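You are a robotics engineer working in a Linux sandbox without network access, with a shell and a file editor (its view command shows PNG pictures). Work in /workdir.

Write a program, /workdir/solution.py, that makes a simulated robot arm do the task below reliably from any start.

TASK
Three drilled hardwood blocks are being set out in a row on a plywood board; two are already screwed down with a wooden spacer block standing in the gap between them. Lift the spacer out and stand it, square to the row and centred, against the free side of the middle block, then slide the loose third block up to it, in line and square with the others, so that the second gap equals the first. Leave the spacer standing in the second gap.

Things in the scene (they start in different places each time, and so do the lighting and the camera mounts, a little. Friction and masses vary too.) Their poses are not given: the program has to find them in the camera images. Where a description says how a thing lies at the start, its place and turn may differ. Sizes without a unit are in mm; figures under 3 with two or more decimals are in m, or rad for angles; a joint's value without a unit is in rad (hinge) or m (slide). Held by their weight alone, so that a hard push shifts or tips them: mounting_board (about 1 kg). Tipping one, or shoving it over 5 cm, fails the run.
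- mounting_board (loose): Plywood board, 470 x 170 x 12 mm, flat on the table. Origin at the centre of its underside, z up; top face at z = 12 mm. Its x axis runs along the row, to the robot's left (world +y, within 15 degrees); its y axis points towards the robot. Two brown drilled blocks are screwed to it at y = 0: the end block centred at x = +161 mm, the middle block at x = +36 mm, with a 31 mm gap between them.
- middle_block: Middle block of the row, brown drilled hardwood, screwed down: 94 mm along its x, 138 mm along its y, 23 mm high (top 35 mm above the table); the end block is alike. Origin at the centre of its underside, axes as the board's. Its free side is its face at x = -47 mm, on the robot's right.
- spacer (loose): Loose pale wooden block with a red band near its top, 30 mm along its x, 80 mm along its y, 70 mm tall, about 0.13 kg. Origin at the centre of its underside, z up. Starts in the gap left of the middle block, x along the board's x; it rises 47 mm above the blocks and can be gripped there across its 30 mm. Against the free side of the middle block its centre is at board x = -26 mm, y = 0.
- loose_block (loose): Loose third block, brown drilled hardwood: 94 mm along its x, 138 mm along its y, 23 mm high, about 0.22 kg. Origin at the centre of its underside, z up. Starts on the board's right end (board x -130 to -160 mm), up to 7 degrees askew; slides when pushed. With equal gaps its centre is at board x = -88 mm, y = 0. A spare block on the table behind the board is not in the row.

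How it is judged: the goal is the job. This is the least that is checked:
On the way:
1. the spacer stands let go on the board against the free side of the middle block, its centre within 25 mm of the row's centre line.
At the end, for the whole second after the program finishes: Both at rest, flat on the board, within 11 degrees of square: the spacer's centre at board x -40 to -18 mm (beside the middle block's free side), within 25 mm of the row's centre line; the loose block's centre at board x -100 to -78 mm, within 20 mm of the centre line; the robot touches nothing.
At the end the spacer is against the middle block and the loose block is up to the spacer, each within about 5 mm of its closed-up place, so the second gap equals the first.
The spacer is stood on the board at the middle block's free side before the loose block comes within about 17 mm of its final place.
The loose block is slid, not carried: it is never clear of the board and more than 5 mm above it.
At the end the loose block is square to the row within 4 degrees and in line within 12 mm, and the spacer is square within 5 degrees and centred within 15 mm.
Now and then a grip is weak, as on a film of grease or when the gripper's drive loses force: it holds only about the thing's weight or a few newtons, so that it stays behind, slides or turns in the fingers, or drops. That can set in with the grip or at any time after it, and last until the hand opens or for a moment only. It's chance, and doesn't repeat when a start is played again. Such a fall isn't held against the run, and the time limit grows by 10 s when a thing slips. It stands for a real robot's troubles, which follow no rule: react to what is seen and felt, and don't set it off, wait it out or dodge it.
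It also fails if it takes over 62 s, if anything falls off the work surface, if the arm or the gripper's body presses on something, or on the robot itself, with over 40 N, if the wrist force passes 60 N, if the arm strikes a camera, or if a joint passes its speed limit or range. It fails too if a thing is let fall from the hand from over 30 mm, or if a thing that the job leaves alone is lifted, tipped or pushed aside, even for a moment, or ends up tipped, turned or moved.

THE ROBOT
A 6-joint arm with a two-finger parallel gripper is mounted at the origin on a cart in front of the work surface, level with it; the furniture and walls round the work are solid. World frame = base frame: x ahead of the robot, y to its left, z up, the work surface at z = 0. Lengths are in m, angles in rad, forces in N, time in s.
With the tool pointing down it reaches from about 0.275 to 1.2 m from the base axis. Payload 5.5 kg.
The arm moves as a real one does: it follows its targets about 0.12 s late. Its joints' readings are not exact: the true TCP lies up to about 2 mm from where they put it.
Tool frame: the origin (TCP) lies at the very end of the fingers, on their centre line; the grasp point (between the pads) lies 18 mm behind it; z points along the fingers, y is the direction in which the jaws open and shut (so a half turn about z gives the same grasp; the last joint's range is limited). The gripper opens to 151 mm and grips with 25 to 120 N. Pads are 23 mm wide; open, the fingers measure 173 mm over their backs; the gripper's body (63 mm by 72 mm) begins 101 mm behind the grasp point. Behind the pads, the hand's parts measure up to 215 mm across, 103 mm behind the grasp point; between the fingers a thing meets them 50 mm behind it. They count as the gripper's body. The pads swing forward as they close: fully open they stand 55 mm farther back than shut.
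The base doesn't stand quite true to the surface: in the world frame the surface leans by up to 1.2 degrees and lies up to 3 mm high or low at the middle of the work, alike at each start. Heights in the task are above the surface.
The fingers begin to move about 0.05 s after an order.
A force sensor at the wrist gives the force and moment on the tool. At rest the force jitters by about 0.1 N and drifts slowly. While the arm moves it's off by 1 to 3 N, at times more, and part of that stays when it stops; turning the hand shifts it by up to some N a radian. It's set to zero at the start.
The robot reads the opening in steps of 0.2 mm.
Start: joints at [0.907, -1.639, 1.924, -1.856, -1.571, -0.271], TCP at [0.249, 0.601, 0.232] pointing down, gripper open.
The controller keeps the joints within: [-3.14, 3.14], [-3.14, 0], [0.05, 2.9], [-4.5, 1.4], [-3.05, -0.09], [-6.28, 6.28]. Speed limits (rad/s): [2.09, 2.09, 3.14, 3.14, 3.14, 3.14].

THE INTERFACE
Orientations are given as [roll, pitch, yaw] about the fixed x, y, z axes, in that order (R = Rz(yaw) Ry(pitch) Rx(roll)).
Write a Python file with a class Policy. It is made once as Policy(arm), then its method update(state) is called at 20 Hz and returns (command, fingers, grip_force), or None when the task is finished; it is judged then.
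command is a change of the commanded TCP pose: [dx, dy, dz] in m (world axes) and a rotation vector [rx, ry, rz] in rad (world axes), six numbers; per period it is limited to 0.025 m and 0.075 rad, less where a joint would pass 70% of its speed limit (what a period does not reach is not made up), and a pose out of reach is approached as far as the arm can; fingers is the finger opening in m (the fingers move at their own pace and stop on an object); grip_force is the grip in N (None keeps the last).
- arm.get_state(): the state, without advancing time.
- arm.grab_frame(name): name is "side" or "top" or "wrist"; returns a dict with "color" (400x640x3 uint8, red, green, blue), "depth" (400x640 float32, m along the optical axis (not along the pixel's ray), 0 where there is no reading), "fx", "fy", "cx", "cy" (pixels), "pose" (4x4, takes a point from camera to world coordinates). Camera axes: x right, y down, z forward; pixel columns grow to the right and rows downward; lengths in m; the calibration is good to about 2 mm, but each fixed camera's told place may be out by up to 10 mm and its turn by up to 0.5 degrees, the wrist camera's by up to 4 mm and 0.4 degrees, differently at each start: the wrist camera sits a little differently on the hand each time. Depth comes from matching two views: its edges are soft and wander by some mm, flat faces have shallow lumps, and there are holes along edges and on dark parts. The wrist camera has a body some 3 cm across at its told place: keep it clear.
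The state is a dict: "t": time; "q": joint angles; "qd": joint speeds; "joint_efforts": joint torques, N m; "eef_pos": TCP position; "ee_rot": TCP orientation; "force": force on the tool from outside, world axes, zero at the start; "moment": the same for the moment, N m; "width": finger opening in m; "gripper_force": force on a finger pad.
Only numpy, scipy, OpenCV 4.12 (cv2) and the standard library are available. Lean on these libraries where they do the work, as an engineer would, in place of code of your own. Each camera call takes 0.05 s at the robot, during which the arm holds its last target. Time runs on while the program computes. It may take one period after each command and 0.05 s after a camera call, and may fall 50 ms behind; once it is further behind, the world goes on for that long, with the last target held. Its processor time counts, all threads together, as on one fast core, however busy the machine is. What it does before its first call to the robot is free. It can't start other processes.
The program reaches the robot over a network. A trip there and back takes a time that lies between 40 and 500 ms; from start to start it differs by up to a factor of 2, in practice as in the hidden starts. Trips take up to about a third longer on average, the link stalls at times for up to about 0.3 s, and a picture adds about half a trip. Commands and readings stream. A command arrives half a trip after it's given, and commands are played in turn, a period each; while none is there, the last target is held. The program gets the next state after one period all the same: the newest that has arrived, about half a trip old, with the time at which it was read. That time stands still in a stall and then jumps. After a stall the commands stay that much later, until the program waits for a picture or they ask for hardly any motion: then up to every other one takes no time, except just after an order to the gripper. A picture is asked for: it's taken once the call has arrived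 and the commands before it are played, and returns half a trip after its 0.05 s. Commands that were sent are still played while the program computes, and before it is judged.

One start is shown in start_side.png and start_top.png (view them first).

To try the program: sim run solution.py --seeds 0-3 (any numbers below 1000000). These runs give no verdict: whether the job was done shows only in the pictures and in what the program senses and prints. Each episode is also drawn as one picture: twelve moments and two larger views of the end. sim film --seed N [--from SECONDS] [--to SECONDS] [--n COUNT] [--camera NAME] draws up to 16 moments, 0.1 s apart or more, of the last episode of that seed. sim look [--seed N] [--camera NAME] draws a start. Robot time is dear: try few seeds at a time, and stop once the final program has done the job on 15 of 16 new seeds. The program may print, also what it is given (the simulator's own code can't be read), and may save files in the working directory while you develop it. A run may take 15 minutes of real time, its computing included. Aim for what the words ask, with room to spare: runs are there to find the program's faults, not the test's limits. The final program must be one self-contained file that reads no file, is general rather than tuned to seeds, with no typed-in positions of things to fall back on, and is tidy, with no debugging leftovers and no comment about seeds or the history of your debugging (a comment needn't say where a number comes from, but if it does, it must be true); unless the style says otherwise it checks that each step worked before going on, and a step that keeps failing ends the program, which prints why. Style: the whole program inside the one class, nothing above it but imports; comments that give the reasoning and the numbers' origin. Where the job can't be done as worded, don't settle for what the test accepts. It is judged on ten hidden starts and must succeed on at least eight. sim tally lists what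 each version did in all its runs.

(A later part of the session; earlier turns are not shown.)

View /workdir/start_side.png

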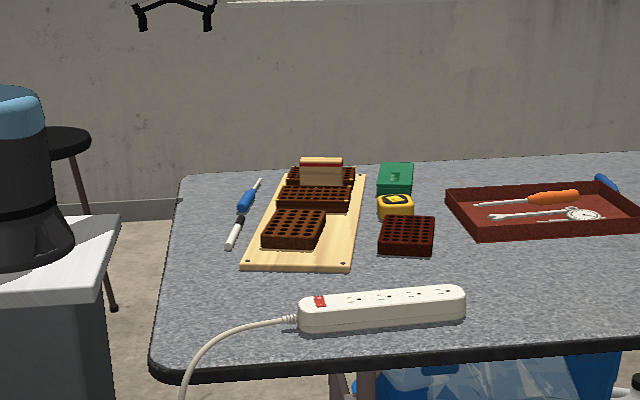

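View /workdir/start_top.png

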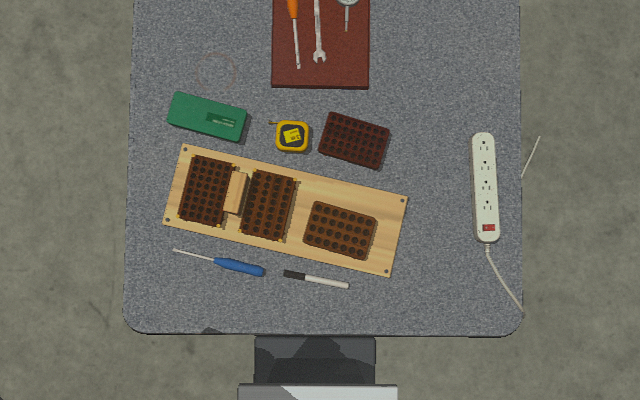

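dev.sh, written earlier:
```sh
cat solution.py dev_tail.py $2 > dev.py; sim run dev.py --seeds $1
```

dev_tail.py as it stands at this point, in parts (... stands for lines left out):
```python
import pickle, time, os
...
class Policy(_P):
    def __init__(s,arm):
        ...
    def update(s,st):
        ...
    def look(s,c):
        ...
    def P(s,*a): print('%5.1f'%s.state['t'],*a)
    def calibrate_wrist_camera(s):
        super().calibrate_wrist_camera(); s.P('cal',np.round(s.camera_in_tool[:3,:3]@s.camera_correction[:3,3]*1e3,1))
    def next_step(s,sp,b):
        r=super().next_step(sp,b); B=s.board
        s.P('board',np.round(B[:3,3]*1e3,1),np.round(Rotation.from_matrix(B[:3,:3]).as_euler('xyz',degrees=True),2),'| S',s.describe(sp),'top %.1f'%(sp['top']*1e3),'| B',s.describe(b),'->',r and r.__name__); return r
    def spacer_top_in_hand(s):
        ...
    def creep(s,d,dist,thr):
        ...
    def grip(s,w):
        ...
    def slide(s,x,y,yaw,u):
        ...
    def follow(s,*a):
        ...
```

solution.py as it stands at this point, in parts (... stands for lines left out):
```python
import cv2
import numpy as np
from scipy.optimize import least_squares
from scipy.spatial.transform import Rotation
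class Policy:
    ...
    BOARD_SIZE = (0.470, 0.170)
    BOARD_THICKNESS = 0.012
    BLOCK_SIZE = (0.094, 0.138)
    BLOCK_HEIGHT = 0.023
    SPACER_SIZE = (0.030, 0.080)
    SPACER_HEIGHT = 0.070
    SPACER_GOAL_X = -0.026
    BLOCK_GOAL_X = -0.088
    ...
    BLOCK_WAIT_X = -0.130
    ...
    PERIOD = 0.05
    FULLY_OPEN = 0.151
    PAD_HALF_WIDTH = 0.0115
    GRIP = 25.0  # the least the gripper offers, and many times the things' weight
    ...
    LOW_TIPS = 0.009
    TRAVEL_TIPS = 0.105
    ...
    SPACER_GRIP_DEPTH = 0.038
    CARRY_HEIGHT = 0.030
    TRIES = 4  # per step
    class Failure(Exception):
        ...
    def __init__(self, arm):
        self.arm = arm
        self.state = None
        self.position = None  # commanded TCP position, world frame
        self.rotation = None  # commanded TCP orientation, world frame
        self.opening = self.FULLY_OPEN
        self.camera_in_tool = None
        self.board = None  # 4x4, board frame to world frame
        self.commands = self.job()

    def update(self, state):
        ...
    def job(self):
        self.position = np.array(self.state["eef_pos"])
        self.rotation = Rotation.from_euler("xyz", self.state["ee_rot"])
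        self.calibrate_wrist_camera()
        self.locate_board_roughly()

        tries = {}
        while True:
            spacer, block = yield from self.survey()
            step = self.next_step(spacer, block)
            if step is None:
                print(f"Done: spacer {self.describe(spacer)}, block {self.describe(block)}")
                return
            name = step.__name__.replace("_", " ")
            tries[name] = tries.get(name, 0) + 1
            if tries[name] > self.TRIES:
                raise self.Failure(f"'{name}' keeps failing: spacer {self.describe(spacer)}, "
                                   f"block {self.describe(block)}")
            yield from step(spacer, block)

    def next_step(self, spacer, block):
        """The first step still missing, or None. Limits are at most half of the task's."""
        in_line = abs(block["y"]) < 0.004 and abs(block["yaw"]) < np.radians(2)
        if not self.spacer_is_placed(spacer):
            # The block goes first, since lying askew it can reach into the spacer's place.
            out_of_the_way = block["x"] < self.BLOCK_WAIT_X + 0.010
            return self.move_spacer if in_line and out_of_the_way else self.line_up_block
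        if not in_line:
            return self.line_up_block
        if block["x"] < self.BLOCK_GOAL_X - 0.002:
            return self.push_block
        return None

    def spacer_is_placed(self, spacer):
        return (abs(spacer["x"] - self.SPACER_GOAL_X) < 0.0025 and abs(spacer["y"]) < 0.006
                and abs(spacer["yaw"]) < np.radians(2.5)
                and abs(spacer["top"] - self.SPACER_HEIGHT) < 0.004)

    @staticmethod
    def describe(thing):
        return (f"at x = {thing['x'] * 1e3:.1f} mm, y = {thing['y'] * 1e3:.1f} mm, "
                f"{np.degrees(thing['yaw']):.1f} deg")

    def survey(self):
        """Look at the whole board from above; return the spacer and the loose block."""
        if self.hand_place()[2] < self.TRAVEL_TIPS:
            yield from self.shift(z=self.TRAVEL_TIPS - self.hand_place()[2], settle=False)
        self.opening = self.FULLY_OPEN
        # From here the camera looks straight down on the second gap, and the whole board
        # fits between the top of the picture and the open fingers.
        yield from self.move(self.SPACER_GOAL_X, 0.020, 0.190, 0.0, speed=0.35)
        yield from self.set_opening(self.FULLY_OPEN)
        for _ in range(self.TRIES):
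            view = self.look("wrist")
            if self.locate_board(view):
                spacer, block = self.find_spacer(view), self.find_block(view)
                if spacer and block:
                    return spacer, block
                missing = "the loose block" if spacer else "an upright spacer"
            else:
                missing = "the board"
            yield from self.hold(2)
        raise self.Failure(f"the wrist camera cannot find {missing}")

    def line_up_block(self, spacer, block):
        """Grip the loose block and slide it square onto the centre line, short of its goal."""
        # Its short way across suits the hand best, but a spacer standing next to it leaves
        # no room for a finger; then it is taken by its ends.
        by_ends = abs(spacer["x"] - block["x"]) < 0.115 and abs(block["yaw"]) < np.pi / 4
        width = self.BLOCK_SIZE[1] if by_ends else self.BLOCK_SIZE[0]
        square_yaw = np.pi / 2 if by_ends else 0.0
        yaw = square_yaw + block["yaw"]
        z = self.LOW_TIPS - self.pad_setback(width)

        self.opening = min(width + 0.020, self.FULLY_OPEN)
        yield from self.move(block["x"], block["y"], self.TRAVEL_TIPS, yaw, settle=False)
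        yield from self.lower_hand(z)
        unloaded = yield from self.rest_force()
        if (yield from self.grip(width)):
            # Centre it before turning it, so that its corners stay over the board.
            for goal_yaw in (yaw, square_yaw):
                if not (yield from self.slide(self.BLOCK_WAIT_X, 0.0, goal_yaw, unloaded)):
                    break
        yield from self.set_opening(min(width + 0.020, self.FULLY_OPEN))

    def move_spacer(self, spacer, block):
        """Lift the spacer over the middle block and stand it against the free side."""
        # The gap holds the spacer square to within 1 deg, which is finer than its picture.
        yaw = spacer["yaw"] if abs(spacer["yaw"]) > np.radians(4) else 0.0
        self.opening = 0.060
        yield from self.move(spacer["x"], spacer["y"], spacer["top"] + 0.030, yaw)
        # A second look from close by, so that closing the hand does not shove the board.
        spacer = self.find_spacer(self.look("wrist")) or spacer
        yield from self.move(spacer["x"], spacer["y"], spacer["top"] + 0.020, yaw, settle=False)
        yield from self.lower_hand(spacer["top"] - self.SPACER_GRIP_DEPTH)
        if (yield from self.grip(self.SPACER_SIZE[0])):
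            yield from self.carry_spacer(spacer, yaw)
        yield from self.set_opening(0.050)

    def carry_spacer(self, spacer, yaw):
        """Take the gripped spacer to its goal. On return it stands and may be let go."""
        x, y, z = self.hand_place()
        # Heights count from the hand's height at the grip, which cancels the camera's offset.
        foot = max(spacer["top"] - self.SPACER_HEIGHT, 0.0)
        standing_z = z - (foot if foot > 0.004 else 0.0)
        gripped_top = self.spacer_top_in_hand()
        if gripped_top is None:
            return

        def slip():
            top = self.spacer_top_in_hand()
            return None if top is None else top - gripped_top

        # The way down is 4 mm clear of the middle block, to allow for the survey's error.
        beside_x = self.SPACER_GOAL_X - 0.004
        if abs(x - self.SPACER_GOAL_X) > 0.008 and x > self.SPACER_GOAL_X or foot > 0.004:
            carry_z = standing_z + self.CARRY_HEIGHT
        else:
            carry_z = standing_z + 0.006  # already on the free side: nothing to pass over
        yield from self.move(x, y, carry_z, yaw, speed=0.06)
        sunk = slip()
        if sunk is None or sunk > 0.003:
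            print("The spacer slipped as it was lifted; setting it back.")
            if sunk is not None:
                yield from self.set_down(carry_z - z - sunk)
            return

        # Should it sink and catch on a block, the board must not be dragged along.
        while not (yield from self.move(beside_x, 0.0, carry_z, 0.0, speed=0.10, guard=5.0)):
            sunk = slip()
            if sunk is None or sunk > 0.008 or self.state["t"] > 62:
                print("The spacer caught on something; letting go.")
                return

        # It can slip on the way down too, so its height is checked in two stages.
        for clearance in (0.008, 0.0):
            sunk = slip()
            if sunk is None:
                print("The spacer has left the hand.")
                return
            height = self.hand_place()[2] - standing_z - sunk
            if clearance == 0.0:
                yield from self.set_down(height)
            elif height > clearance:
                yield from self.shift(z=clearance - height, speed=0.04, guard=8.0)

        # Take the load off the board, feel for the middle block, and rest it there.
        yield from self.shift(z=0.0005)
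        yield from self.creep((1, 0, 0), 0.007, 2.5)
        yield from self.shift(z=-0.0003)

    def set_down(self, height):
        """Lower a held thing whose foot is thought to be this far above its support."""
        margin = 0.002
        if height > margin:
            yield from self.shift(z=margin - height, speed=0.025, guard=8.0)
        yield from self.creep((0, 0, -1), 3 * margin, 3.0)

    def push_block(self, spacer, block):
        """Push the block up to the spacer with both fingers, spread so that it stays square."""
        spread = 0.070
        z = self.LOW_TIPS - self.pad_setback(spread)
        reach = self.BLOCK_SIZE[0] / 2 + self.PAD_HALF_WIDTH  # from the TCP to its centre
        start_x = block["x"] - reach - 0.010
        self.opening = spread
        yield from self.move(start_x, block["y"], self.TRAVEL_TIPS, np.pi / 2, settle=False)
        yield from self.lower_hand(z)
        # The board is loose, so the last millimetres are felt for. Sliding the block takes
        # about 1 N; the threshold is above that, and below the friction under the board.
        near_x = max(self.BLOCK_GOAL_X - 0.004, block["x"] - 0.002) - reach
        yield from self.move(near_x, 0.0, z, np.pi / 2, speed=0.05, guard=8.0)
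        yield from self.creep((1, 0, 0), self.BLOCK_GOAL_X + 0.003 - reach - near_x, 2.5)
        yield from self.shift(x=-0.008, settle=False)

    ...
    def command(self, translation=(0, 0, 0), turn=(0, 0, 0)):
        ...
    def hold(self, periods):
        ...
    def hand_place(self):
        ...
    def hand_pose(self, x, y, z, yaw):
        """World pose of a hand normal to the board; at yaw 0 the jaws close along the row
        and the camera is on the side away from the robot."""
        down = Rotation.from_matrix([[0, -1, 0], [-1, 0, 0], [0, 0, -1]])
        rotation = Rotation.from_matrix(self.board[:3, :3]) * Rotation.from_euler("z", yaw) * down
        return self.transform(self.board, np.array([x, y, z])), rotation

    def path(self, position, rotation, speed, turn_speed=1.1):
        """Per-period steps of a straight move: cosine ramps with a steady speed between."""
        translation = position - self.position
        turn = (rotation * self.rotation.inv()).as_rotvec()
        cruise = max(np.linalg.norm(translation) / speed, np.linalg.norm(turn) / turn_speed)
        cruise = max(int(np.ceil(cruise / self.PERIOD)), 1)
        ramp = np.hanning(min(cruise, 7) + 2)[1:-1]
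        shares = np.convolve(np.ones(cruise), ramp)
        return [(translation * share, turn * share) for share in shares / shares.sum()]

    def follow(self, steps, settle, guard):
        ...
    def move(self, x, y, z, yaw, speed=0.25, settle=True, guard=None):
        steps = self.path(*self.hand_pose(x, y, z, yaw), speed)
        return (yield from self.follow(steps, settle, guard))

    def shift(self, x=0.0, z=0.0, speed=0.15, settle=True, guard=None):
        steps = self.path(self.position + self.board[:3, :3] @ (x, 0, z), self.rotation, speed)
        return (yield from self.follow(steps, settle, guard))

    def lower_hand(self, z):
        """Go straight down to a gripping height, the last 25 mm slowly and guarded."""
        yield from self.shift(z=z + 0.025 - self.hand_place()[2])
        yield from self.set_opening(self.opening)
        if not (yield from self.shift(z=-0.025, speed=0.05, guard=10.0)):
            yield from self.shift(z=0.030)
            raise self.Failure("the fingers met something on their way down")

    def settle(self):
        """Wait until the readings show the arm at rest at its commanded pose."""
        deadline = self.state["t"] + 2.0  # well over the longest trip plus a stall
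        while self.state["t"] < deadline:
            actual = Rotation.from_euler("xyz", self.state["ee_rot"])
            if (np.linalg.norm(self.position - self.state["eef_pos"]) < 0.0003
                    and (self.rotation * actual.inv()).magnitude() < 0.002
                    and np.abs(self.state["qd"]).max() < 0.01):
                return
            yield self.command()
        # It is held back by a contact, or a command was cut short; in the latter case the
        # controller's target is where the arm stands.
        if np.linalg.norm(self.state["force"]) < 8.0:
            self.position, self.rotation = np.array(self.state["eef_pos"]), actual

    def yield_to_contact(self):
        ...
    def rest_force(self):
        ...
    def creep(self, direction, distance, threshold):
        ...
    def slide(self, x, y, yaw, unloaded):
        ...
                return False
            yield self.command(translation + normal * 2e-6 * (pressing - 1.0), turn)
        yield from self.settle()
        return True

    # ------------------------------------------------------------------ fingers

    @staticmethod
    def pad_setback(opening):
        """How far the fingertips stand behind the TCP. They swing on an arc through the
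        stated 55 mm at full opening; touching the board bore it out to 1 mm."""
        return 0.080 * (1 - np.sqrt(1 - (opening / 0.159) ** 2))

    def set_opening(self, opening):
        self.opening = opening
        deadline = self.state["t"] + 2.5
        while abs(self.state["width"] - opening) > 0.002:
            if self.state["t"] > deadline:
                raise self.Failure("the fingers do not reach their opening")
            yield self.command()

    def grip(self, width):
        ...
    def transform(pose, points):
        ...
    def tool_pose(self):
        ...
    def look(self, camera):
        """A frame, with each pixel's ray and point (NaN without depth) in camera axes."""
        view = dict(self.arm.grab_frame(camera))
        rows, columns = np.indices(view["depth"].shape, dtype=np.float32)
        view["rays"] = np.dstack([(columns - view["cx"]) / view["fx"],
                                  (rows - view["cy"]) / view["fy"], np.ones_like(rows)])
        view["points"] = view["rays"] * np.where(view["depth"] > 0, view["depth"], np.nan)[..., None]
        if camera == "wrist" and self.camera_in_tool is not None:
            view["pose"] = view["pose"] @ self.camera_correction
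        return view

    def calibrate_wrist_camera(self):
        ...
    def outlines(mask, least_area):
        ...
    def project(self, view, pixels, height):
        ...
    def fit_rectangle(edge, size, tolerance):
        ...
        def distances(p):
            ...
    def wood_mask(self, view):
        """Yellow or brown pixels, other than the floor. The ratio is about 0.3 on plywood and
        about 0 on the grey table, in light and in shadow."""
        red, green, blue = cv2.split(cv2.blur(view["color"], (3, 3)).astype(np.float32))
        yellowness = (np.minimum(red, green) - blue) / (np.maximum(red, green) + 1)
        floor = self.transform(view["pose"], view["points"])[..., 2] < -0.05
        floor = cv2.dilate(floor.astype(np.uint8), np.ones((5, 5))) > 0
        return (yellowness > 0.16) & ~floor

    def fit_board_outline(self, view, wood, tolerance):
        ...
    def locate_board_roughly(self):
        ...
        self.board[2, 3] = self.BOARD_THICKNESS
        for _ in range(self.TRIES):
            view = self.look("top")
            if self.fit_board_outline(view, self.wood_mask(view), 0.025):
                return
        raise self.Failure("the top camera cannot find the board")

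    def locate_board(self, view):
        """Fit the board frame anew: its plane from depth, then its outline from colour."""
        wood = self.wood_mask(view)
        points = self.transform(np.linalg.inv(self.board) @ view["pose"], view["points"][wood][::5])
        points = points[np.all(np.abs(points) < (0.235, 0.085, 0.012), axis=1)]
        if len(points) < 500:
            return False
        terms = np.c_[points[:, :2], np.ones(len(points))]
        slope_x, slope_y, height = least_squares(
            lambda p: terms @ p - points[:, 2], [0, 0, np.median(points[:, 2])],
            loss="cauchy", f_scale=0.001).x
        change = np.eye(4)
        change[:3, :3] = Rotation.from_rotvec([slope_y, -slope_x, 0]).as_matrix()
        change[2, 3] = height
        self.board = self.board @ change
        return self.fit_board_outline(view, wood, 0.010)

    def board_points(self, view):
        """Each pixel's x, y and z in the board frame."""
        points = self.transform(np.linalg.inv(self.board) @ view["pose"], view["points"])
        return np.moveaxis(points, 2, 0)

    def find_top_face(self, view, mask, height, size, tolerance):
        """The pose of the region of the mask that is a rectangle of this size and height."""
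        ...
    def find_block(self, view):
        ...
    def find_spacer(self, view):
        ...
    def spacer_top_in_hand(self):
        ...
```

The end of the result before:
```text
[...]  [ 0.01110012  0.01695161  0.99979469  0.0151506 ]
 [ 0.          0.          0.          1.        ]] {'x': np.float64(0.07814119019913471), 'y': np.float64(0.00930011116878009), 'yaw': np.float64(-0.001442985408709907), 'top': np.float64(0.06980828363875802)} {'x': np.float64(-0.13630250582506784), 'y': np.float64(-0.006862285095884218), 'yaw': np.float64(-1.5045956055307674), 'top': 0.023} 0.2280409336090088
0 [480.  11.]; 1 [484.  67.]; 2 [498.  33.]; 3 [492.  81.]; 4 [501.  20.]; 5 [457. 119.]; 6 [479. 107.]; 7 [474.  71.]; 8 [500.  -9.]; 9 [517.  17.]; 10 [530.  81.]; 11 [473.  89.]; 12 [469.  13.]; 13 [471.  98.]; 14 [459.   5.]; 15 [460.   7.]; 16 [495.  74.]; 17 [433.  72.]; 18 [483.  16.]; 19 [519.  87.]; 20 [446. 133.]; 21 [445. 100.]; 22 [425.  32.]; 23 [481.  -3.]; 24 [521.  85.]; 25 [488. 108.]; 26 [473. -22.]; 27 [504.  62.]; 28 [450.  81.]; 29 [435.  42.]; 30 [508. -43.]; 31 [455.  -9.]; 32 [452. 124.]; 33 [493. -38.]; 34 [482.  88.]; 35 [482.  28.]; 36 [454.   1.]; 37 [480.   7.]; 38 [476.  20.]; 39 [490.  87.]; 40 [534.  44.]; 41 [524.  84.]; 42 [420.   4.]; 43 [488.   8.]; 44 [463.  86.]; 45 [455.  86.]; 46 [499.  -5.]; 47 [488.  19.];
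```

```bash
cd /workdir; sh dev.sh 32,0 || sh dev.sh 32
```

```text
seed 32: ran (39.58 s, 0.21 s of it while the program computed)
  peaks (forces smoothed over 0.04 s; joint_speed as a share of its limit): {'wrist_N': 9.57, 'joint_speed': 0.43}
  printed:
      0.0 cal [-1.   1.6  1.9]
      2.5 board [450.1 105.4  14.7] [ 0.96 -0.61 84.4 ] | S at x = 97.3 mm, y = 10.7 mm, 0.2 deg top 69.9 | B at x = -116.9 mm, y = -7.3 mm, -86.1 deg -> line_up_block
      7.8   grip True 94.4 11.8 [-0.1 -0.6  0.9] [-116.9   -7.3   -6.5]
      8.7   slide True [-0.2 -1.   0.1] [1.6 0.3 1. ] dz -0.01
     11.2   slide True [-2.1 -0.8 -0.7] [0.8 1.2 1.4] dz -0.06
     13.5 board [450.2 105.5  14.7] [ 0.96 -0.6  84.42] | S at x = 97.1 mm, y = 10.2 mm, 0.2 deg top 69.9 | B at x = -128.8 mm, y = 0.5 mm, -0.3 deg -> move_spacer
     17.9   grip True 29.4 25.1 [-2.1  0.9  3.8] [98.5 11.2 32. ]
     17.9   inhand -38.1
     19.0   inhand -38.0
     21.1   inhand -38.0
     22.3   inhand -38.1
     23.8   creep (0, 0, -1) [-30.   -0.   34.1] -> [-30.    0.1  32.4] peak 3.9 end 3.9
     25.9   creep (1, 0, 0) [-30.    0.1  32.9] -> [-26.3   0.3  32.8] peak 2.8 end 2.8
     28.1 board [450.3 105.5  14.7] [ 0.97 -0.62 84.37] | S at x = -25.8 mm, y = 0.9 mm, -0.3 deg top 69.9 | B at x = -128.9 mm, y = 0.5 mm, -0.2 deg -> push_block
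     34.9   creep (1, 0, 0) [-150.5    0.     0.8] -> [-148.2   -0.     0.9] peak 2.8 end 2.8
     38.1 board [450.3 105.7  14.7] [ 0.94 -0.63 84.37] | S at x = -26.1 mm, y = 1.0 mm, -0.1 deg top 70.0 | B at x = -87.9 mm, y = -0.2 mm, -0.3 deg -> None
    Done: spacer at x = -26.1 mm, y = 1.0 mm, -0.1 deg, block at x = -87.9 mm, y = -0.2 mm, -0.3 deg
    tag 481519
seed 0: ran (42.01 s, 0.45 s of it while the program computed)
  peaks (forces smoothed over 0.04 s; joint_speed as a share of its limit): {'wrist_N': 8.19, 'joint_speed': 0.42}
  printed:
      0.0 cal [ 1.5 -0.2  1.3]
      3.2 board [481.5  19.5  13.9] [ 1.13 -0.68 76.07] | S at x = 97.0 mm, y = 9.3 mm, 0.6 deg top 69.8 | B at x = -141.8 mm, y = 6.6 mm, -6.7 deg -> line_up_block
      7.6   grip True 93.9 30.4 [-0.1  0.   3.6] [-141.8    6.6   -6.5]
     10.1   slide True [-1.7 -0.2  2.2] [-0.2  1.   3.7] dz 0.22
     10.8   slide True [-1.4 -0.1  2. ] [0.1 0.8 2.9] dz 0.02
     13.1 board [481.6  19.5  13.9] [ 1.11 -0.69 76.09] | S at x = 97.3 mm, y = 8.9 mm, 0.3 deg top 69.8 | B at x = -127.5 mm, y = -0.1 mm, 0.3 deg -> move_spacer
     19.5   grip True 29.4 25.2 [-3.8  1.8  5. ] [98.2  8.8 31.5]
     19.5   inhand -37.9
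     20.7   inhand -37.8
     22.9   inhand -37.8
     24.3   inhand -37.9
     25.9   creep (0, 0, -1) [-30.    0.   33.5] -> [-30.    0.1  32.4] peak 4.4 end 4.4
     28.0   creep (1, 0, 0) [-30.    0.1  32.9] -> [-26.9   0.3  32.8] peak 3.1 end 3.1
     30.4 board [481.6  19.7  13.9] [ 1.12 -0.67 76.13] | S at x = -26.0 mm, y = 1.0 mm, -0.3 deg top 70.0 | B at x = -127.4 mm, y = 0.4 mm, 0.2 deg -> push_block
     37.2   creep (1, 0, 0) [-150.5    0.     0.8] -> [-149.     0.     0.8] peak 3.5 end 3.5
     40.5 board [481.8  20.   13.9] [ 1.1  -0.67 76.12] | S at x = -25.9 mm, y = 1.0 mm, -0.4 deg top 69.9 | B at x = -87.7 mm, y = -0.2 mm, -0.0 deg -> None
    Done: spacer at x = -25.9 mm, y = 1.0 mm, -0.4 deg, block at x = -87.7 mm, y = -0.2 mm, -0.0 deg
    tag 484934
seed 0 drawn, picture: /workdir/pics/film_4_0.png
seed 32 drawn, picture: /workdir/pics/film_4_32.png
2 run
```

View /workdir/pics/film_4_32.png

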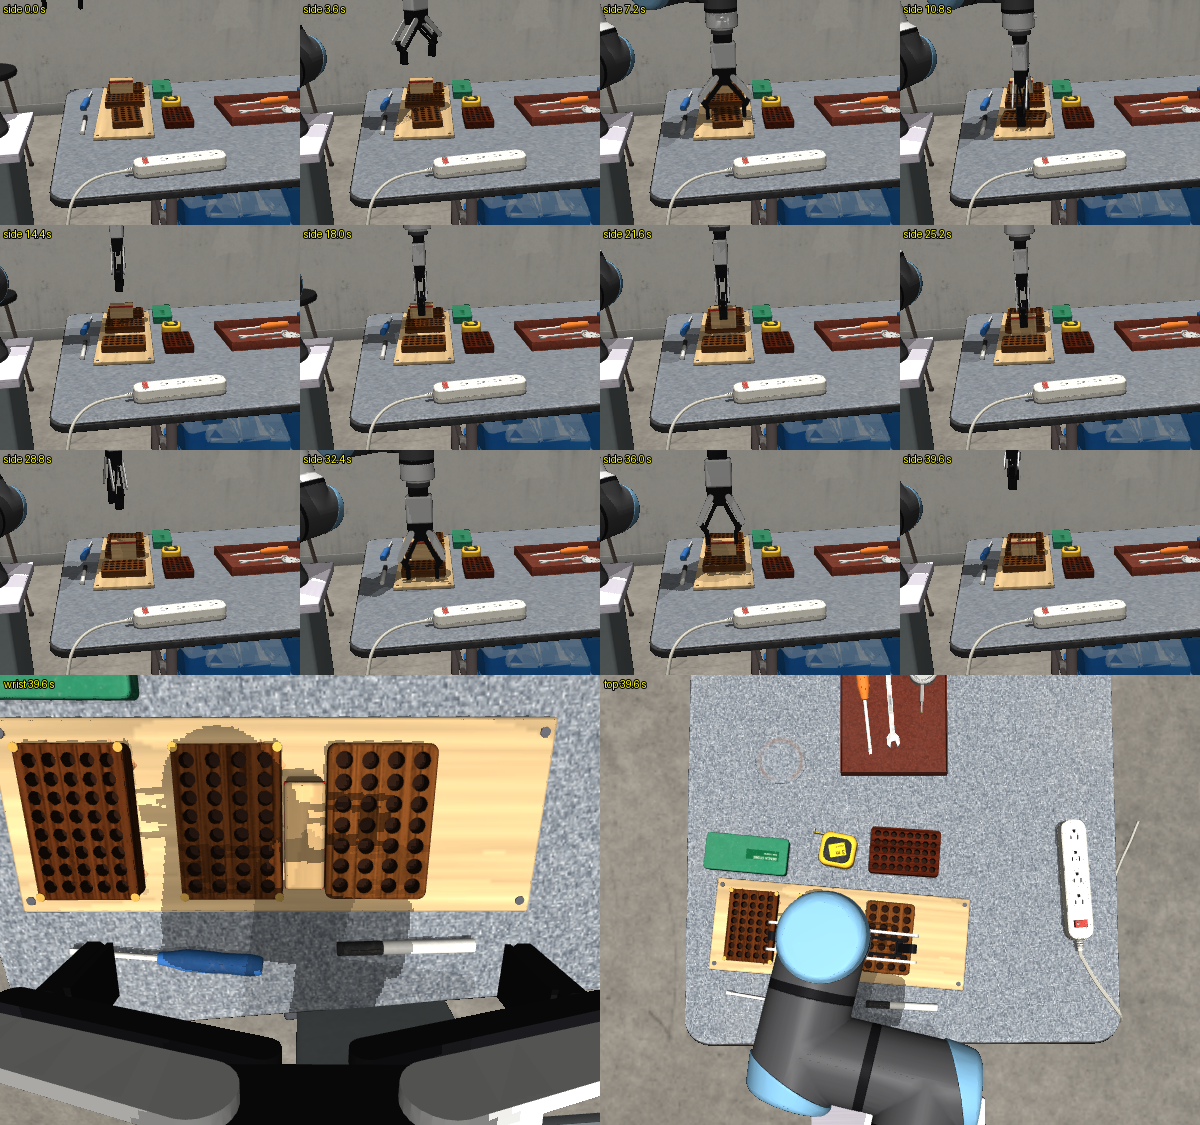

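```bash
cd /workdir; cat > off2.py <<'E'
import pickle,numpy as np,cv2,glob
def yel(c):
    r,g,b=cv2.split(cv2.blur(c,(3,3)).astype('f4')); return (np.minimum(r,g)-b)/(np.maximum(r,g)+1),r
T=[];B=[]
for i in range(1,49):
    y,r=yel(cv2.imread(f'pics/look_{i}.png')[...,::-1].copy())
    T.append(np.percentile(y[20:80,160:250],[50,99])); q=y[150:290,150:450]; rr=r[150:290,150:450]; B.append(np.percentile(q[(q>.12)&(rr>130)],[5,50]))
print('table',np.min(T,0),np.max(T,0),'board',np.min(B,0),np.max(B,0))
for fn,(a,b) in (('481519',(19.2,21.1)),('484934',(20.9,22.9))):
    log,fr=pickle.load(open(f'data/run_{fn}.pk','rb'))
    F=np.array([l[3] for l in log if a<l[0]<b]); print(np.linalg.norm(F-F[0],axis=1).max())
    print([ (round(l[0],1),np.round(np.linalg.norm(l[3]),1)) for l in log if np.linalg.norm(l[3])>6])
    ims=[f[2]['color'][...,::-1] for f in fr]
cv2.imwrite('m.png',np.vstack([np.hstack(ims[k:k+3]) for k in (1,4,7)]))
E
python3 off2.py
```

View /workdir/m.png

```text
table [-0.13793103 -0.01818182] [0.01904762 0.06666667] board [0.19631901 0.22404371] [0.28301886 0.32960895]
2.411468332499319
[(7.4, np.float64(10.0)), (7.4, np.float64(10.3)), (7.5, np.float64(9.5)), (7.5, np.float64(9.4)), (17.6, np.float64(11.4)), (23.8, np.float64(6.1)), (23.8, np.float64(8.5))]
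1.8718204662763018
[(2.9, np.float64(6.2)), (2.9, np.float64(6.4)), (7.2, np.float64(8.0)), (7.2, np.float64(7.6)), (7.3, np.float64(7.2)), (7.3, np.float64(7.4)), (19.1, np.float64(6.9)), (19.2, np.float64(7.7)), (19.2, np.float64(7.8)), (19.3, np.float64(7.6)), (19.3, np.float64(7.6)), (19.4, np.float64(7.5)), (19.4, np.float64(7.9)), (19.5, np.float64(7.7)), (19.7, np.float64(7.7)), (19.7, np.float64(7.6)), (19.8, np.float64(6.8)), (19.8, np.float64(6.4)), (19.9, np.float64(6.5)), (19.9, np.float64(6.2)), (20.0, np.float64(6.6)), (20.0, np.float64(6.2)), (20.1, np.float64(6.3)), (20.1, np.float64(6.6)), (20.2, np.float64(6.4)), (20.3, np.float64(6.6)), (26.0, np.float64(7.6)), (26.0, np.float64(6.1)), (28.0, np.float64(6.0))]
```

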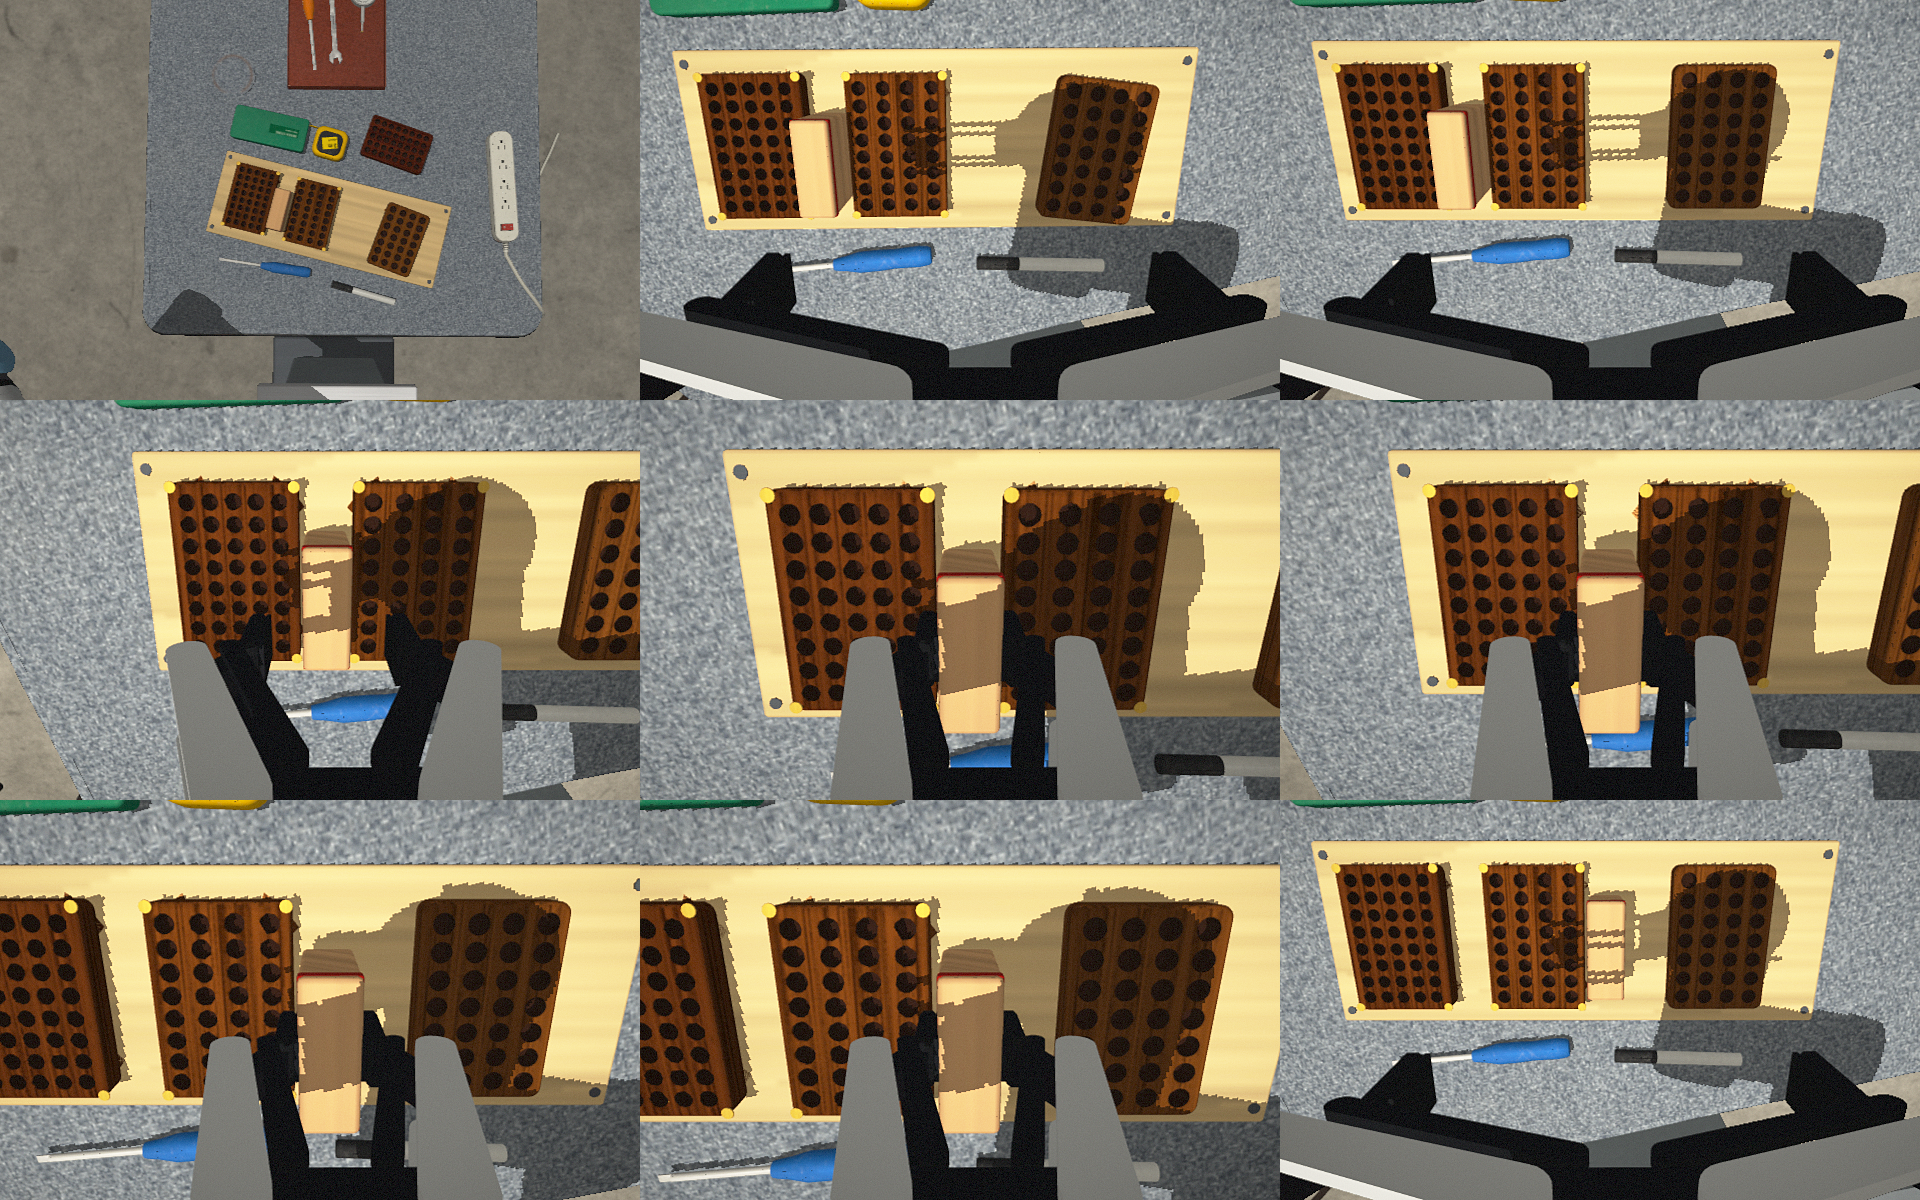

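```bash
cd /workdir; cat > ed.py <<'E'
s=open('solution.py').read()
def rep(a,b):
    global s
    assert s.count(a)==1,(s.count(a),a); s=s.replace(a,b)
def between(a,b,new):
    global s
    i=s.index(a); j=s.index(b,i); s=s[:i]+new+s[j:]
rep('''        self.camera_in_tool = None
''','''        self.camera_correction = np.eye(4)  # told wrist camera frame to the calibrated one
        self.camera_in_tool = None
''')
rep('if camera == "wrist" and self.camera_in_tool is not None:','if camera == "wrist":')
rep('step = self.next_step(spacer, block)','step = self.next_step(spacer, block, pushed="push block" in tries)')
between('    def next_step','    @staticmethod\n    def describe','''    def next_step(self, spacer, block, pushed):
        """The first step still missing, or None.

        The limits are at most half of the task's. Once the block has been pushed they are
        half as wide again, so that the camera's noise cannot undo what was accepted."""
        slack = 1.5 if pushed else 1.0
        in_line = abs(block["y"]) < 0.004 * slack and abs(block["yaw"]) < np.radians(2 * slack)
        spacer_placed = (abs(spacer["x"] - self.SPACER_GOAL_X) < 0.002 * slack
                         and abs(spacer["y"]) < 0.006 * slack
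                         and abs(spacer["yaw"]) < np.radians(2.5 * slack)
                         and abs(spacer["top"] - self.SPACER_HEIGHT) < 0.004)
        if not spacer_placed:
            # The block goes first, since lying askew it can reach into the spacer's place.
            out_of_the_way = block["x"] < self.BLOCK_WAIT_X + 0.010
            return self.move_spacer if in_line and out_of_the_way else self.line_up_block
        if not in_line:
            return self.line_up_block
        if block["x"] < self.BLOCK_GOAL_X - 0.0025:
            return self.push_block
        return None

''')
rep('''        yield from self.lower_hand(z)
        unloaded =''','''        if not (yield from self.lower_hand(z)):
            return
        unloaded =''')
rep("        yield from self.set_opening(min(width + 0.020, self.FULLY_OPEN))\n","        yield from self.release()\n")
between('    def move_spacer','    def set_down','''    def move_spacer(self, spacer, block):
        """Lift the spacer over the middle block and stand it against the free side."""
        # The gap holds the spacer square to within 1 deg, which is finer than its picture.
        yaw = spacer["yaw"] if abs(spacer["yaw"]) > np.radians(4) else 0.0
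        self.opening = 0.060
        yield from self.move(spacer["x"], spacer["y"], spacer["top"] + 0.025, yaw)
        # A second look from close by, so that closing the hand does not shove the board.
        spacer = self.find_spacer(self.look("wrist")) or spacer
        yield from self.move(spacer["x"], spacer["y"], spacer["top"] + 0.020, yaw, settle=False)
        if not (yield from self.lower_hand(spacer["top"] - self.SPACER_GRIP_DEPTH)):
            return
        if (yield from self.grip(self.SPACER_SIZE[0])):
            trouble = yield from self.carry_spacer(spacer)
            if trouble:
                print(f"The spacer {trouble}; looking again.")
        yield from self.release()

    def carry_spacer(self, spacer):
        """Take the gripped spacer to its goal. Returns what went wrong, if anything did;
        either way the spacer is then no longer hanging in the fingers."""
        gripped_top = self.spacer_top_in_hand()
        if gripped_top is None:
            return "is not seen in the hand"
        # Its foot is reckoned from the hand's height at the grip, which cancels the camera's
        # offset, and from how far its top is seen to have sunk since.
        on_block = spacer["top"] > self.SPACER_HEIGHT + self.BLOCK_HEIGHT / 2
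        start_foot = self.BLOCK_HEIGHT if on_block else 0.0
        gripped_z = self.hand_place()[2]

        def foot():
            top = self.spacer_top_in_hand()
            if top is None:
                return None
            return start_foot + self.hand_place()[2] - gripped_z - (top - gripped_top)

        # A spacer that already stands on the free side has no block to pass over.
        on_free_side = not on_block and spacer["x"] < 0
        carry_height = 0.008 if on_free_side else self.CARRY_HEIGHT
        yield from self.shift(z=carry_height - start_foot, speed=0.06)
        height = foot()
        if height is None:
            return "stayed behind"
        if height < carry_height - 0.003:
            yield from self.set_down(height - start_foot)
            return "slipped as it was lifted"

        # It will go down 4 mm clear of the middle block, to allow for the survey's error.
        # The guard keeps a spacer that sinks and catches from dragging the board along; it is
        # just above the sensor's error in motion, so a picture settles whether it has sunk.
        for _ in range(self.TRIES):
            arrived = yield from self.move(self.SPACER_GOAL_X - 0.004, 0.0, self.hand_place()[2],
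                                           0.0, speed=0.10, guard=4.0)
            height = foot()
            if height is None:
                return "has left the hand"
            if arrived:
                break
            if height < carry_height - 0.012:
                return "sank and caught"
            yield from self.shift(z=max(carry_height - height, 0.0))
        else:
            raise self.Failure("something keeps blocking the spacer's way")

        # It can slip on the way down too, so its height is checked again near the board.
        if height > 0.012:
            yield from self.shift(z=0.007 - height, speed=0.04, guard=8.0)
            height = foot()
            if height is None:
                return "has left the hand"
        yield from self.set_down(height)

        # Take the load off the board, feel for the middle block, and rest it there.
        yield from self.shift(z=0.0005)
        yield from self.creep((1, 0, 0), 0.007, 2.5)
        yield from self.shift(z=-0.0003)
        return None

''')
rep('''        reach = self.BLOCK_SIZE[0] / 2 + self.PAD_HALF_WIDTH  # from the TCP to its centre
        start_x = block["x"] - reach - 0.010
''','''        # From the TCP to the block's centre; by touch, a finger's edge is 2 mm outside its pad.
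        reach = self.BLOCK_SIZE[0] / 2 + self.PAD_HALF_WIDTH + 0.002
        start_x = block["x"] - reach - 0.012
''')
rep('''        yield from self.lower_hand(z)
        # The board is loose''','''        if not (yield from self.lower_hand(z)):
            return
        # The board is loose''')
rep("near_x = max(self.BLOCK_GOAL_X - 0.004, block[\"x\"] - 0.002) - reach","near_x = self.BLOCK_GOAL_X - 0.003 - reach")
rep('''        yield from self.move(near_x, 0.0, z, np.pi / 2, speed=0.05, guard=8.0)
        yield from self.creep((1, 0, 0), self.BLOCK_GOAL_X + 0.003 - reach - near_x, 2.5)
''','''        if (yield from self.move(near_x, block["y"], z, np.pi / 2, speed=0.05, guard=6.0)):
            yield from self.creep((1, 0, 0), 0.006, 2.5)
''')
between('    def lower_hand','    def settle','''    def lower_hand(self, z):
        """Go straight down to a working height, the last 25 mm slowly and guarded.
        Returns False if the fingers meet something."""
        yield from self.shift(z=z + 0.025 - self.hand_place()[2], speed=0.20)
        yield from self.wait_for_fingers()
        return (yield from self.shift(z=-0.025, speed=0.05, guard=10.0))

''')
between('    def set_opening','    def grip','''    def wait_for_fingers(self):
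        deadline = self.state["t"] + 2.5  # the full stroke takes about 1 s
        while abs(self.state["width"] - self.opening) > 0.002:
            if self.state["t"] > deadline:
                raise self.Failure("the fingers do not reach their opening")
            yield self.command()

    def release(self):
        """Open 10 mm on each side of whatever the fingers rest on."""
        self.opening = min(self.state["width"] + 0.020, self.FULLY_OPEN)
        yield from self.wait_for_fingers()

''')
rep("        yield from self.set_opening(self.FULLY_OPEN)\n","        yield from self.wait_for_fingers()\n")
rep("turn_speed=1.1","turn_speed=1.3")
rep("yield from self.shift(z=self.TRAVEL_TIPS - self.hand_place()[2], settle=False)","yield from self.shift(z=self.TRAVEL_TIPS - self.hand_place()[2], speed=0.20,\n                                  settle=False)")
rep('''The ratio is about 0.3 on plywood and
        about 0 on the grey table, in light and in shadow."""''','''The ratio was measured at 0.2 or
        more on the plywood and under 0.07 on the grey table, in any light."""''')
rep("yellowness > 0.16","yellowness > 0.13")
between('    def locate_board(','    def board_points','''    def locate_board(self, view):
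        """Fit the board frame anew: first its plane, then its outline."""
        points = self.board_points(view).reshape(3, -1).T[::7]
        points = points[np.all(np.abs(points) < (0.220, 0.070, 0.012), axis=1)]
        if len(points) < 500:
            return False
        terms = np.c_[points[:, :2], np.ones(len(points))]
        slope_x, slope_y, height = least_squares(
            lambda p: terms @ p - points[:, 2], [0, 0, np.median(points[:, 2])],
            loss="cauchy", f_scale=0.001).x
        change = np.eye(4)
        change[:3, :3] = Rotation.from_rotvec([slope_y, -slope_x, 0]).as_matrix()
        change[2, 3] = height
        self.board = self.board @ change
        # Colour gives the sharp edge; depth fills in where glare washes the colour out.
        level = np.abs(self.board_points(view)[2]) < 0.003
        return self.fit_board_outline(view, self.wood_mask(view) | level, 0.010)

''')
open('solution.py','w').write(s)
E
python3 ed.py; sed -i 's/def next_step(s,sp,b):/def next_step(s,sp,b,pushed):/; s/next_step(sp,b);/next_step(sp,b,pushed);/' dev_tail.py; sh dev.sh 2,3,7,10,21,25
```

```text
seed 2: ran (43.63 s, 0.34 s of it while the program computed)
  peaks (forces smoothed over 0.04 s; joint_speed as a share of its limit): {'wrist_N': 8.35, 'joint_speed': 0.49}
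  printed:
      0.0 cal [ 2.3  0.4 -0. ]
      2.8 board [481.9  26.6  13.9] [ 1.   -0.21 78.  ] | S at x = 97.1 mm, y = 4.8 mm, 0.2 deg top 69.7 | B at x = -149.8 mm, y = 2.1 mm, -4.7 deg -> line_up_block
      7.1   grip True 93.9 27.9 [0.3 2.2 7.1] [-149.8    2.1   -6.5]
      9.8   slide True [-2.4 -0.3  3. ] [0.4 2.6 7.1] dz 0.41
     10.5   slide True [-2.2 -0.6  3.3] [-0.2  0.6  4.4] dz 0.03
     14.4 board [482.   26.5  13.9] [ 0.95 -0.25 78.06] | S at x = 97.2 mm, y = 4.6 mm, 0.1 deg top 69.4 | B at x = -129.8 mm, y = 0.7 mm, -0.4 deg -> move_spacer
     18.9   grip True 29.4 25.4 [1.3 0.1 2.5] [99.3  4.7 32.2]
     18.9   inhand -38.0
     20.2   inhand -38.0
     22.2   inhand -38.0
     23.4   inhand -38.0
     25.3   creep (0, 0, -1) [-30.    0.   34.2] -> [-30.   -0.1  32. ] peak 6.7 end 6.7
     28.2   creep (1, 0, 0) [-30.   -0.1  32.5] -> [-24.9   0.1  32.4] peak 3.0 end 3.0
     30.2 board [482.1  26.5  14. ] [ 0.98 -0.23 78.  ] | S at x = -26.0 mm, y = 0.5 mm, -0.2 deg top 69.6 | B at x = -129.8 mm, y = 0.3 mm, -0.3 deg -> push_block
     39.0   creep (1, 0, 0) [-151.5    0.3    0.8] -> [-146.7    0.2    1. ] peak 2.9 end 2.9
     42.0 board [482.1  26.8  14. ] [ 0.92 -0.23 77.98] | S at x = -25.9 mm, y = 0.4 mm, 0.1 deg top 69.6 | B at x = -87.7 mm, y = -0.0 mm, -0.0 deg -> None
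    Done: spacer at x = -25.9 mm, y = 0.4 mm, 0.1 deg, block at x = -87.7 mm, y = -0.0 mm, -0.0 deg
    tag 483196
seed 3: ran (41.19 s, 0.26 s of it while the program computed)
  peaks (forces smoothed over 0.04 s; joint_speed as a share of its limit): {'wrist_N': 8.06, 'joint_speed': 0.48}
  printed:
      0.0 cal [-1.1  0.9  2.4]
      2.6 board [476.2  81.1  15.2] [ 0.95 -0.76 92.23] | S at x = 96.5 mm, y = -2.3 mm, 0.2 deg top 69.6 | B at x = -132.0 mm, y = -8.3 mm, 71.9 deg -> line_up_block
      7.2   grip True 93.9 27.9 [1.  1.5 7.2] [-132.    -8.3   -6.5]
      9.6   slide True [-0.8 -2.1  2.4] [1.1 1.4 7.4] dz 0.35
     11.8   slide True [-0.8 -1.6  0.9] [1.1 0.8 4.4] dz 0.11
     15.8 board [476.2  81.1  15.3] [ 0.94 -0.8  92.17] | S at x = 97.1 mm, y = -2.4 mm, -0.0 deg top 69.4 | B at x = -127.9 mm, y = 2.1 mm, -0.1 deg -> move_spacer
     20.1   grip True 29.4 25.5 [-1.8  0.3  2.4] [98.8 -3.1 31.1]
     20.1   inhand -37.8
     21.2   inhand -37.8
     23.1   inhand -37.9
     24.3   inhand -37.8
     25.7   creep (0, 0, -1) [-30.   -0.   33.1] -> [-30.    0.1  31.7] peak 4.0 end 4.0
     27.6   creep (1, 0, 0) [-30.    0.1  32.2] -> [-26.2   0.3  32.1] peak 2.7 end 2.7
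     29.5 board [476.3  81.2  15.3] [ 0.99 -0.78 92.22] | S at x = -25.6 mm, y = 2.0 mm, -0.7 deg top 69.5 | B at x = -127.7 mm, y = 2.4 mm, -0.2 deg -> push_block
     36.7   creep (1, 0, 0) [-151.5    2.4    0.8] -> [-148.1    2.4    0.9] peak 2.7 end 2.7
     39.6 board [476.5  81.5  15.4] [ 0.98 -0.82 92.18] | S at x = -25.6 mm, y = 2.0 mm, -0.2 deg top 69.4 | B at x = -87.1 mm, y = 2.1 mm, 0.2 deg -> None
    Done: spacer at x = -25.6 mm, y = 2.0 mm, -0.2 deg, block at x = -87.1 mm, y = 2.1 mm, 0.2 deg
    tag 484263
seed 7: ran (43.34 s, 0.12 s of it while the program computed)
  peaks (forces smoothed over 0.04 s; joint_speed as a share of its limit): {'wrist_N': 8.8, 'joint_speed': 0.49}
  printed:
      0.0 cal [-0.4  2.1  1.4]
      2.8 board [453.1  39.8  13.9] [ 1.22 -0.41 82.19] | S at x = 97.3 mm, y = 8.1 mm, 0.1 deg top 69.6 | B at x = -131.4 mm, y = 1.7 mm, -67.0 deg -> line_up_block
      7.5   grip True 93.9 28.0 [1.6 1.2 7. ] [-131.4    1.7   -6.5]
      9.6   slide True [-1.8  1.1  5.3] [1.6 4.2 9.4] dz 0.33
     11.7   slide True [-1.8 -0.5  2.5] [1.4 1.9 5.9] dz 0.26
     15.7 board [453.2  39.8  14. ] [ 1.21 -0.44 82.26] | S at x = 97.2 mm, y = 8.0 mm, -0.1 deg top 69.5 | B at x = -129.4 mm, y = 0.6 mm, -0.1 deg -> move_spacer
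     20.2   grip True 29.4 25.2 [0.6 0.4 2.3] [98.9  6.8 32.1]
     20.2   inhand -38.1
     21.4   inhand -38.1
     23.4   inhand -38.1
     24.6   inhand -38.1
     26.4   creep (0, 0, -1) [-30.   -0.   34.1] -> [-30.    0.   32.2] peak 4.7 end 4.7
     28.9   creep (1, 0, 0) [-30.    0.   32.7] -> [-25.3   0.1  32.6] peak 3.6 end 3.6
     30.9 board [453.1  40.   13.9] [ 1.19 -0.39 82.2 ] | S at x = -26.0 mm, y = 0.9 mm, -0.0 deg top 69.7 | B at x = -129.6 mm, y = 0.5 mm, 0.2 deg -> push_block
     38.9   creep (1, 0, 0) [-151.5    0.5    0.8] -> [-147.2    0.5    0.9] peak 3.0 end 3.0
     41.8 board [453.2  40.2  14. ] [ 1.2  -0.44 82.24] | S at x = -25.9 mm, y = 1.3 mm, -0.2 deg top 69.7 | B at x = -87.6 mm, y = 0.5 mm, 0.1 deg -> None
    Done: spacer at x = -25.9 mm, y = 1.3 mm, -0.2 deg, block at x = -87.6 mm, y = 0.5 mm, 0.1 deg
    tag 486183
seed 10: ran (41.3 s, 0.23 s of it while the program computed)
  peaks (forces smoothed over 0.04 s; joint_speed as a share of its limit): {'wrist_N': 7.97, 'joint_speed': 0.49}
  printed:
      0.0 cal [ 2.   3.5 -0.9]
      2.7 board [518.2  52.8  12.7] [ 0.97 -0.64 79.87] | S at x = 97.4 mm, y = -8.9 mm, 0.1 deg top 69.7 | B at x = -133.5 mm, y = 4.2 mm, 68.5 deg -> line_up_block
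      7.4   grip True 93.9 28.1 [0.3 1.6 6.8] [-133.5    4.2   -6.5]
      9.7   slide True [-2.3  1.1  4.9] [0.3 2.4 7.8] dz 0.32
     11.8   slide True [-2.1 -1.9  1. ] [1.8 1.8 5.5] dz 0.13
     15.8 board [518.1  52.8  12.7] [ 0.97 -0.69 79.9 ] | S at x = 97.4 mm, y = -9.1 mm, 0.3 deg top 69.6 | B at x = -128.0 mm, y = 1.6 mm, 0.2 deg -> move_spacer
     20.1   grip True 29.4 25.5 [-2.7  0.8  3.7] [ 98.8 -10.   31.7]
     20.1   inhand -38.0
     21.2   inhand -38.1
     23.2   inhand -38.0
     24.4   inhand -38.0
     25.8   creep (0, 0, -1) [-30.    0.   33.7] -> [-30.    0.1  32.3] peak 4.3 end 4.3
     27.9   creep (1, 0, 0) [-30.    0.1  32.8] -> [-26.2   0.2  32.7] peak 2.8 end 2.8
     29.8 board [518.1  53.   12.7] [ 1.01 -0.65 79.92] | S at x = -25.7 mm, y = 1.0 mm, -0.3 deg top 69.8 | B at x = -128.3 mm, y = 1.2 mm, 0.1 deg -> push_block
     36.8   creep (1, 0, 0) [-151.5    1.2    0.8] -> [-148.3    1.3    0.8] peak 2.7 end 2.7
     39.7 board [518.5  53.2  12.8] [ 0.96 -0.68 79.92] | S at x = -25.6 mm, y = 1.3 mm, -0.5 deg top 69.8 | B at x = -87.1 mm, y = 1.5 mm, 0.2 deg -> None
    Done: spacer at x = -25.6 mm, y = 1.3 mm, -0.5 deg, block at x = -87.1 mm, y = 1.5 mm, 0.2 deg
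    tag 484920
seed 21: ran (40.36 s)
  peaks (forces smoothed over 0.04 s; joint_speed as a share of its limit): {'wrist_N': 8.6, 'joint_speed': 0.49}
  printed:
      0.0 cal [-1.8  1.   1.1]
      2.5 board [453.8  76.8  15.2] [ 0.9  -0.39 93.99] | S at x = 97.3 mm, y = -12.1 mm, 0.2 deg top 69.6 | B at x = -121.2 mm, y = 14.4 mm, -79.6 deg -> line_up_block
      7.2   grip True 93.9 28.1 [0.7 1.9 6.8] [-121.2   14.4   -6.5]
      8.1   slide True [0.7 0.9 4. ] [1.9 2.9 8. ] dz 0.15
     10.6   slide True [-1.5 -2.5 -0.4] [1.4 2.1 5.4] dz 0.06
     12.8 board [453.9  76.7  15.2] [ 0.83 -0.47 94.04] | S at x = 96.9 mm, y = -11.5 mm, 0.5 deg top 69.4 | B at x = -130.0 mm, y = 1.1 mm, -0.1 deg -> move_spacer
     17.1   grip True 29.4 25.1 [3.2 1.4 4.5] [ 99.3 -12.6  32.1]
     17.1   inhand -37.9
     18.3   inhand -37.9
     20.2   inhand -37.8
     21.5   inhand -37.9
     23.3   creep (0, 0, -1) [-30.   -0.   34.2] -> [-30.    0.   31.9] peak 5.8 end 5.8
     25.7   creep (1, 0, 0) [-30.    0.   32.4] -> [-24.6   0.1  32.3] peak 3.5 end 3.5
     27.6 board [453.7  76.7  15.2] [ 0.79 -0.44 93.91] | S at x = -25.8 mm, y = 0.8 mm, 0.3 deg top 69.7 | B at x = -129.9 mm, y = 0.4 mm, -0.2 deg -> push_block
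     36.0   creep (1, 0, 0) [-151.5    0.4    0.8] -> [-146.1    0.3    1. ] peak 2.7 end 2.7
     38.9 board [453.9  76.9  15.3] [ 0.73 -0.48 93.89] | S at x = -25.6 mm, y = 0.6 mm, 0.2 deg top 69.6 | B at x = -87.1 mm, y = 0.4 mm, -0.1 deg -> None
    Done: spacer at x = -25.6 mm, y = 0.6 mm, 0.2 deg, block at x = -87.1 mm, y = 0.4 mm, -0.1 deg
    tag 484982
seed 25: ran (42.72 s, 0.1 s of it while the program computed)
  peaks (forces smoothed over 0.04 s; joint_speed as a share of its limit): {'wrist_N': 7.37, 'joint_speed': 0.49}
  printed:
      0.0 cal [1.1 3.7 1.1]
      2.6 board [471.8  86.8  14.2] [ 0.7  -0.79 86.13] | S at x = 97.2 mm, y = -7.2 mm, -0.1 deg top 69.6 | B at x = -123.8 mm, y = -5.2 mm, 72.3 deg -> line_up_block
      7.4   grip True 93.9 28.5 [0.9 1.3 5.9] [-123.8   -5.2   -6.5]
      9.8   slide True [ 0.5 -1.3  3. ] [1.7 1.3 6. ] dz 0.28
     12.0   slide True [-0.9 -2.1  1.7] [1.2 0.4 4.1] dz 0.15
     15.9 board [471.9  86.9  14.2] [ 0.73 -0.8  86.08] | S at x = 97.1 mm, y = -7.5 mm, -0.1 deg top 69.5 | B at x = -128.5 mm, y = 1.0 mm, -0.1 deg -> move_spacer
     20.5   grip True 29.4 25.3 [-1.   0.2  2.5] [98.4 -7.9 31.4]
     20.5   inhand -38.0
     21.7   inhand -37.9
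     23.7   inhand -37.8
     25.0   inhand -37.9
     26.6   creep (0, 0, -1) [-30.   -0.   33.5] -> [-30.    0.   32.1] peak 4.2 end 4.2
     28.6   creep (1, 0, 0) [-30.    0.   32.6] -> [-26.5   0.2  32.5] peak 2.8 end 2.8
     30.5 board [471.8  87.1  14.2] [ 0.81 -0.77 86.19] | S at x = -26.2 mm, y = 1.0 mm, -0.3 deg top 69.8 | B at x = -128.4 mm, y = 1.0 mm, -0.1 deg -> push_block
     38.3   creep (1, 0, 0) [-151.5    1.     0.8] -> [-147.7    1.     0.9] peak 2.9 end 2.9
     41.2 board [472.2  88.1  14.2] [ 0.81 -0.8  86.14] | S at x = -26.0 mm, y = 1.1 mm, 0.5 deg top 69.8 | B at x = -87.5 mm, y = 1.2 mm, 0.1 deg -> None
    Done: spacer at x = -26.0 mm, y = 1.1 mm, 0.5 deg, block at x = -87.5 mm, y = 1.2 mm, 0.1 deg
    tag 484985
seed 2 drawn, picture: /workdir/pics/film_10_2.png
seed 3 drawn, picture: /workdir/pics/film_10_3.png
seed 7 drawn, picture: /workdir/pics/film_10_7.png
seed 10 drawn, picture: /workdir/pics/film_10_10.png
seed 21 drawn, picture: /workdir/pics/film_10_21.png
seed 25 drawn, picture: /workdir/pics/film_10_25.png
6 run
```

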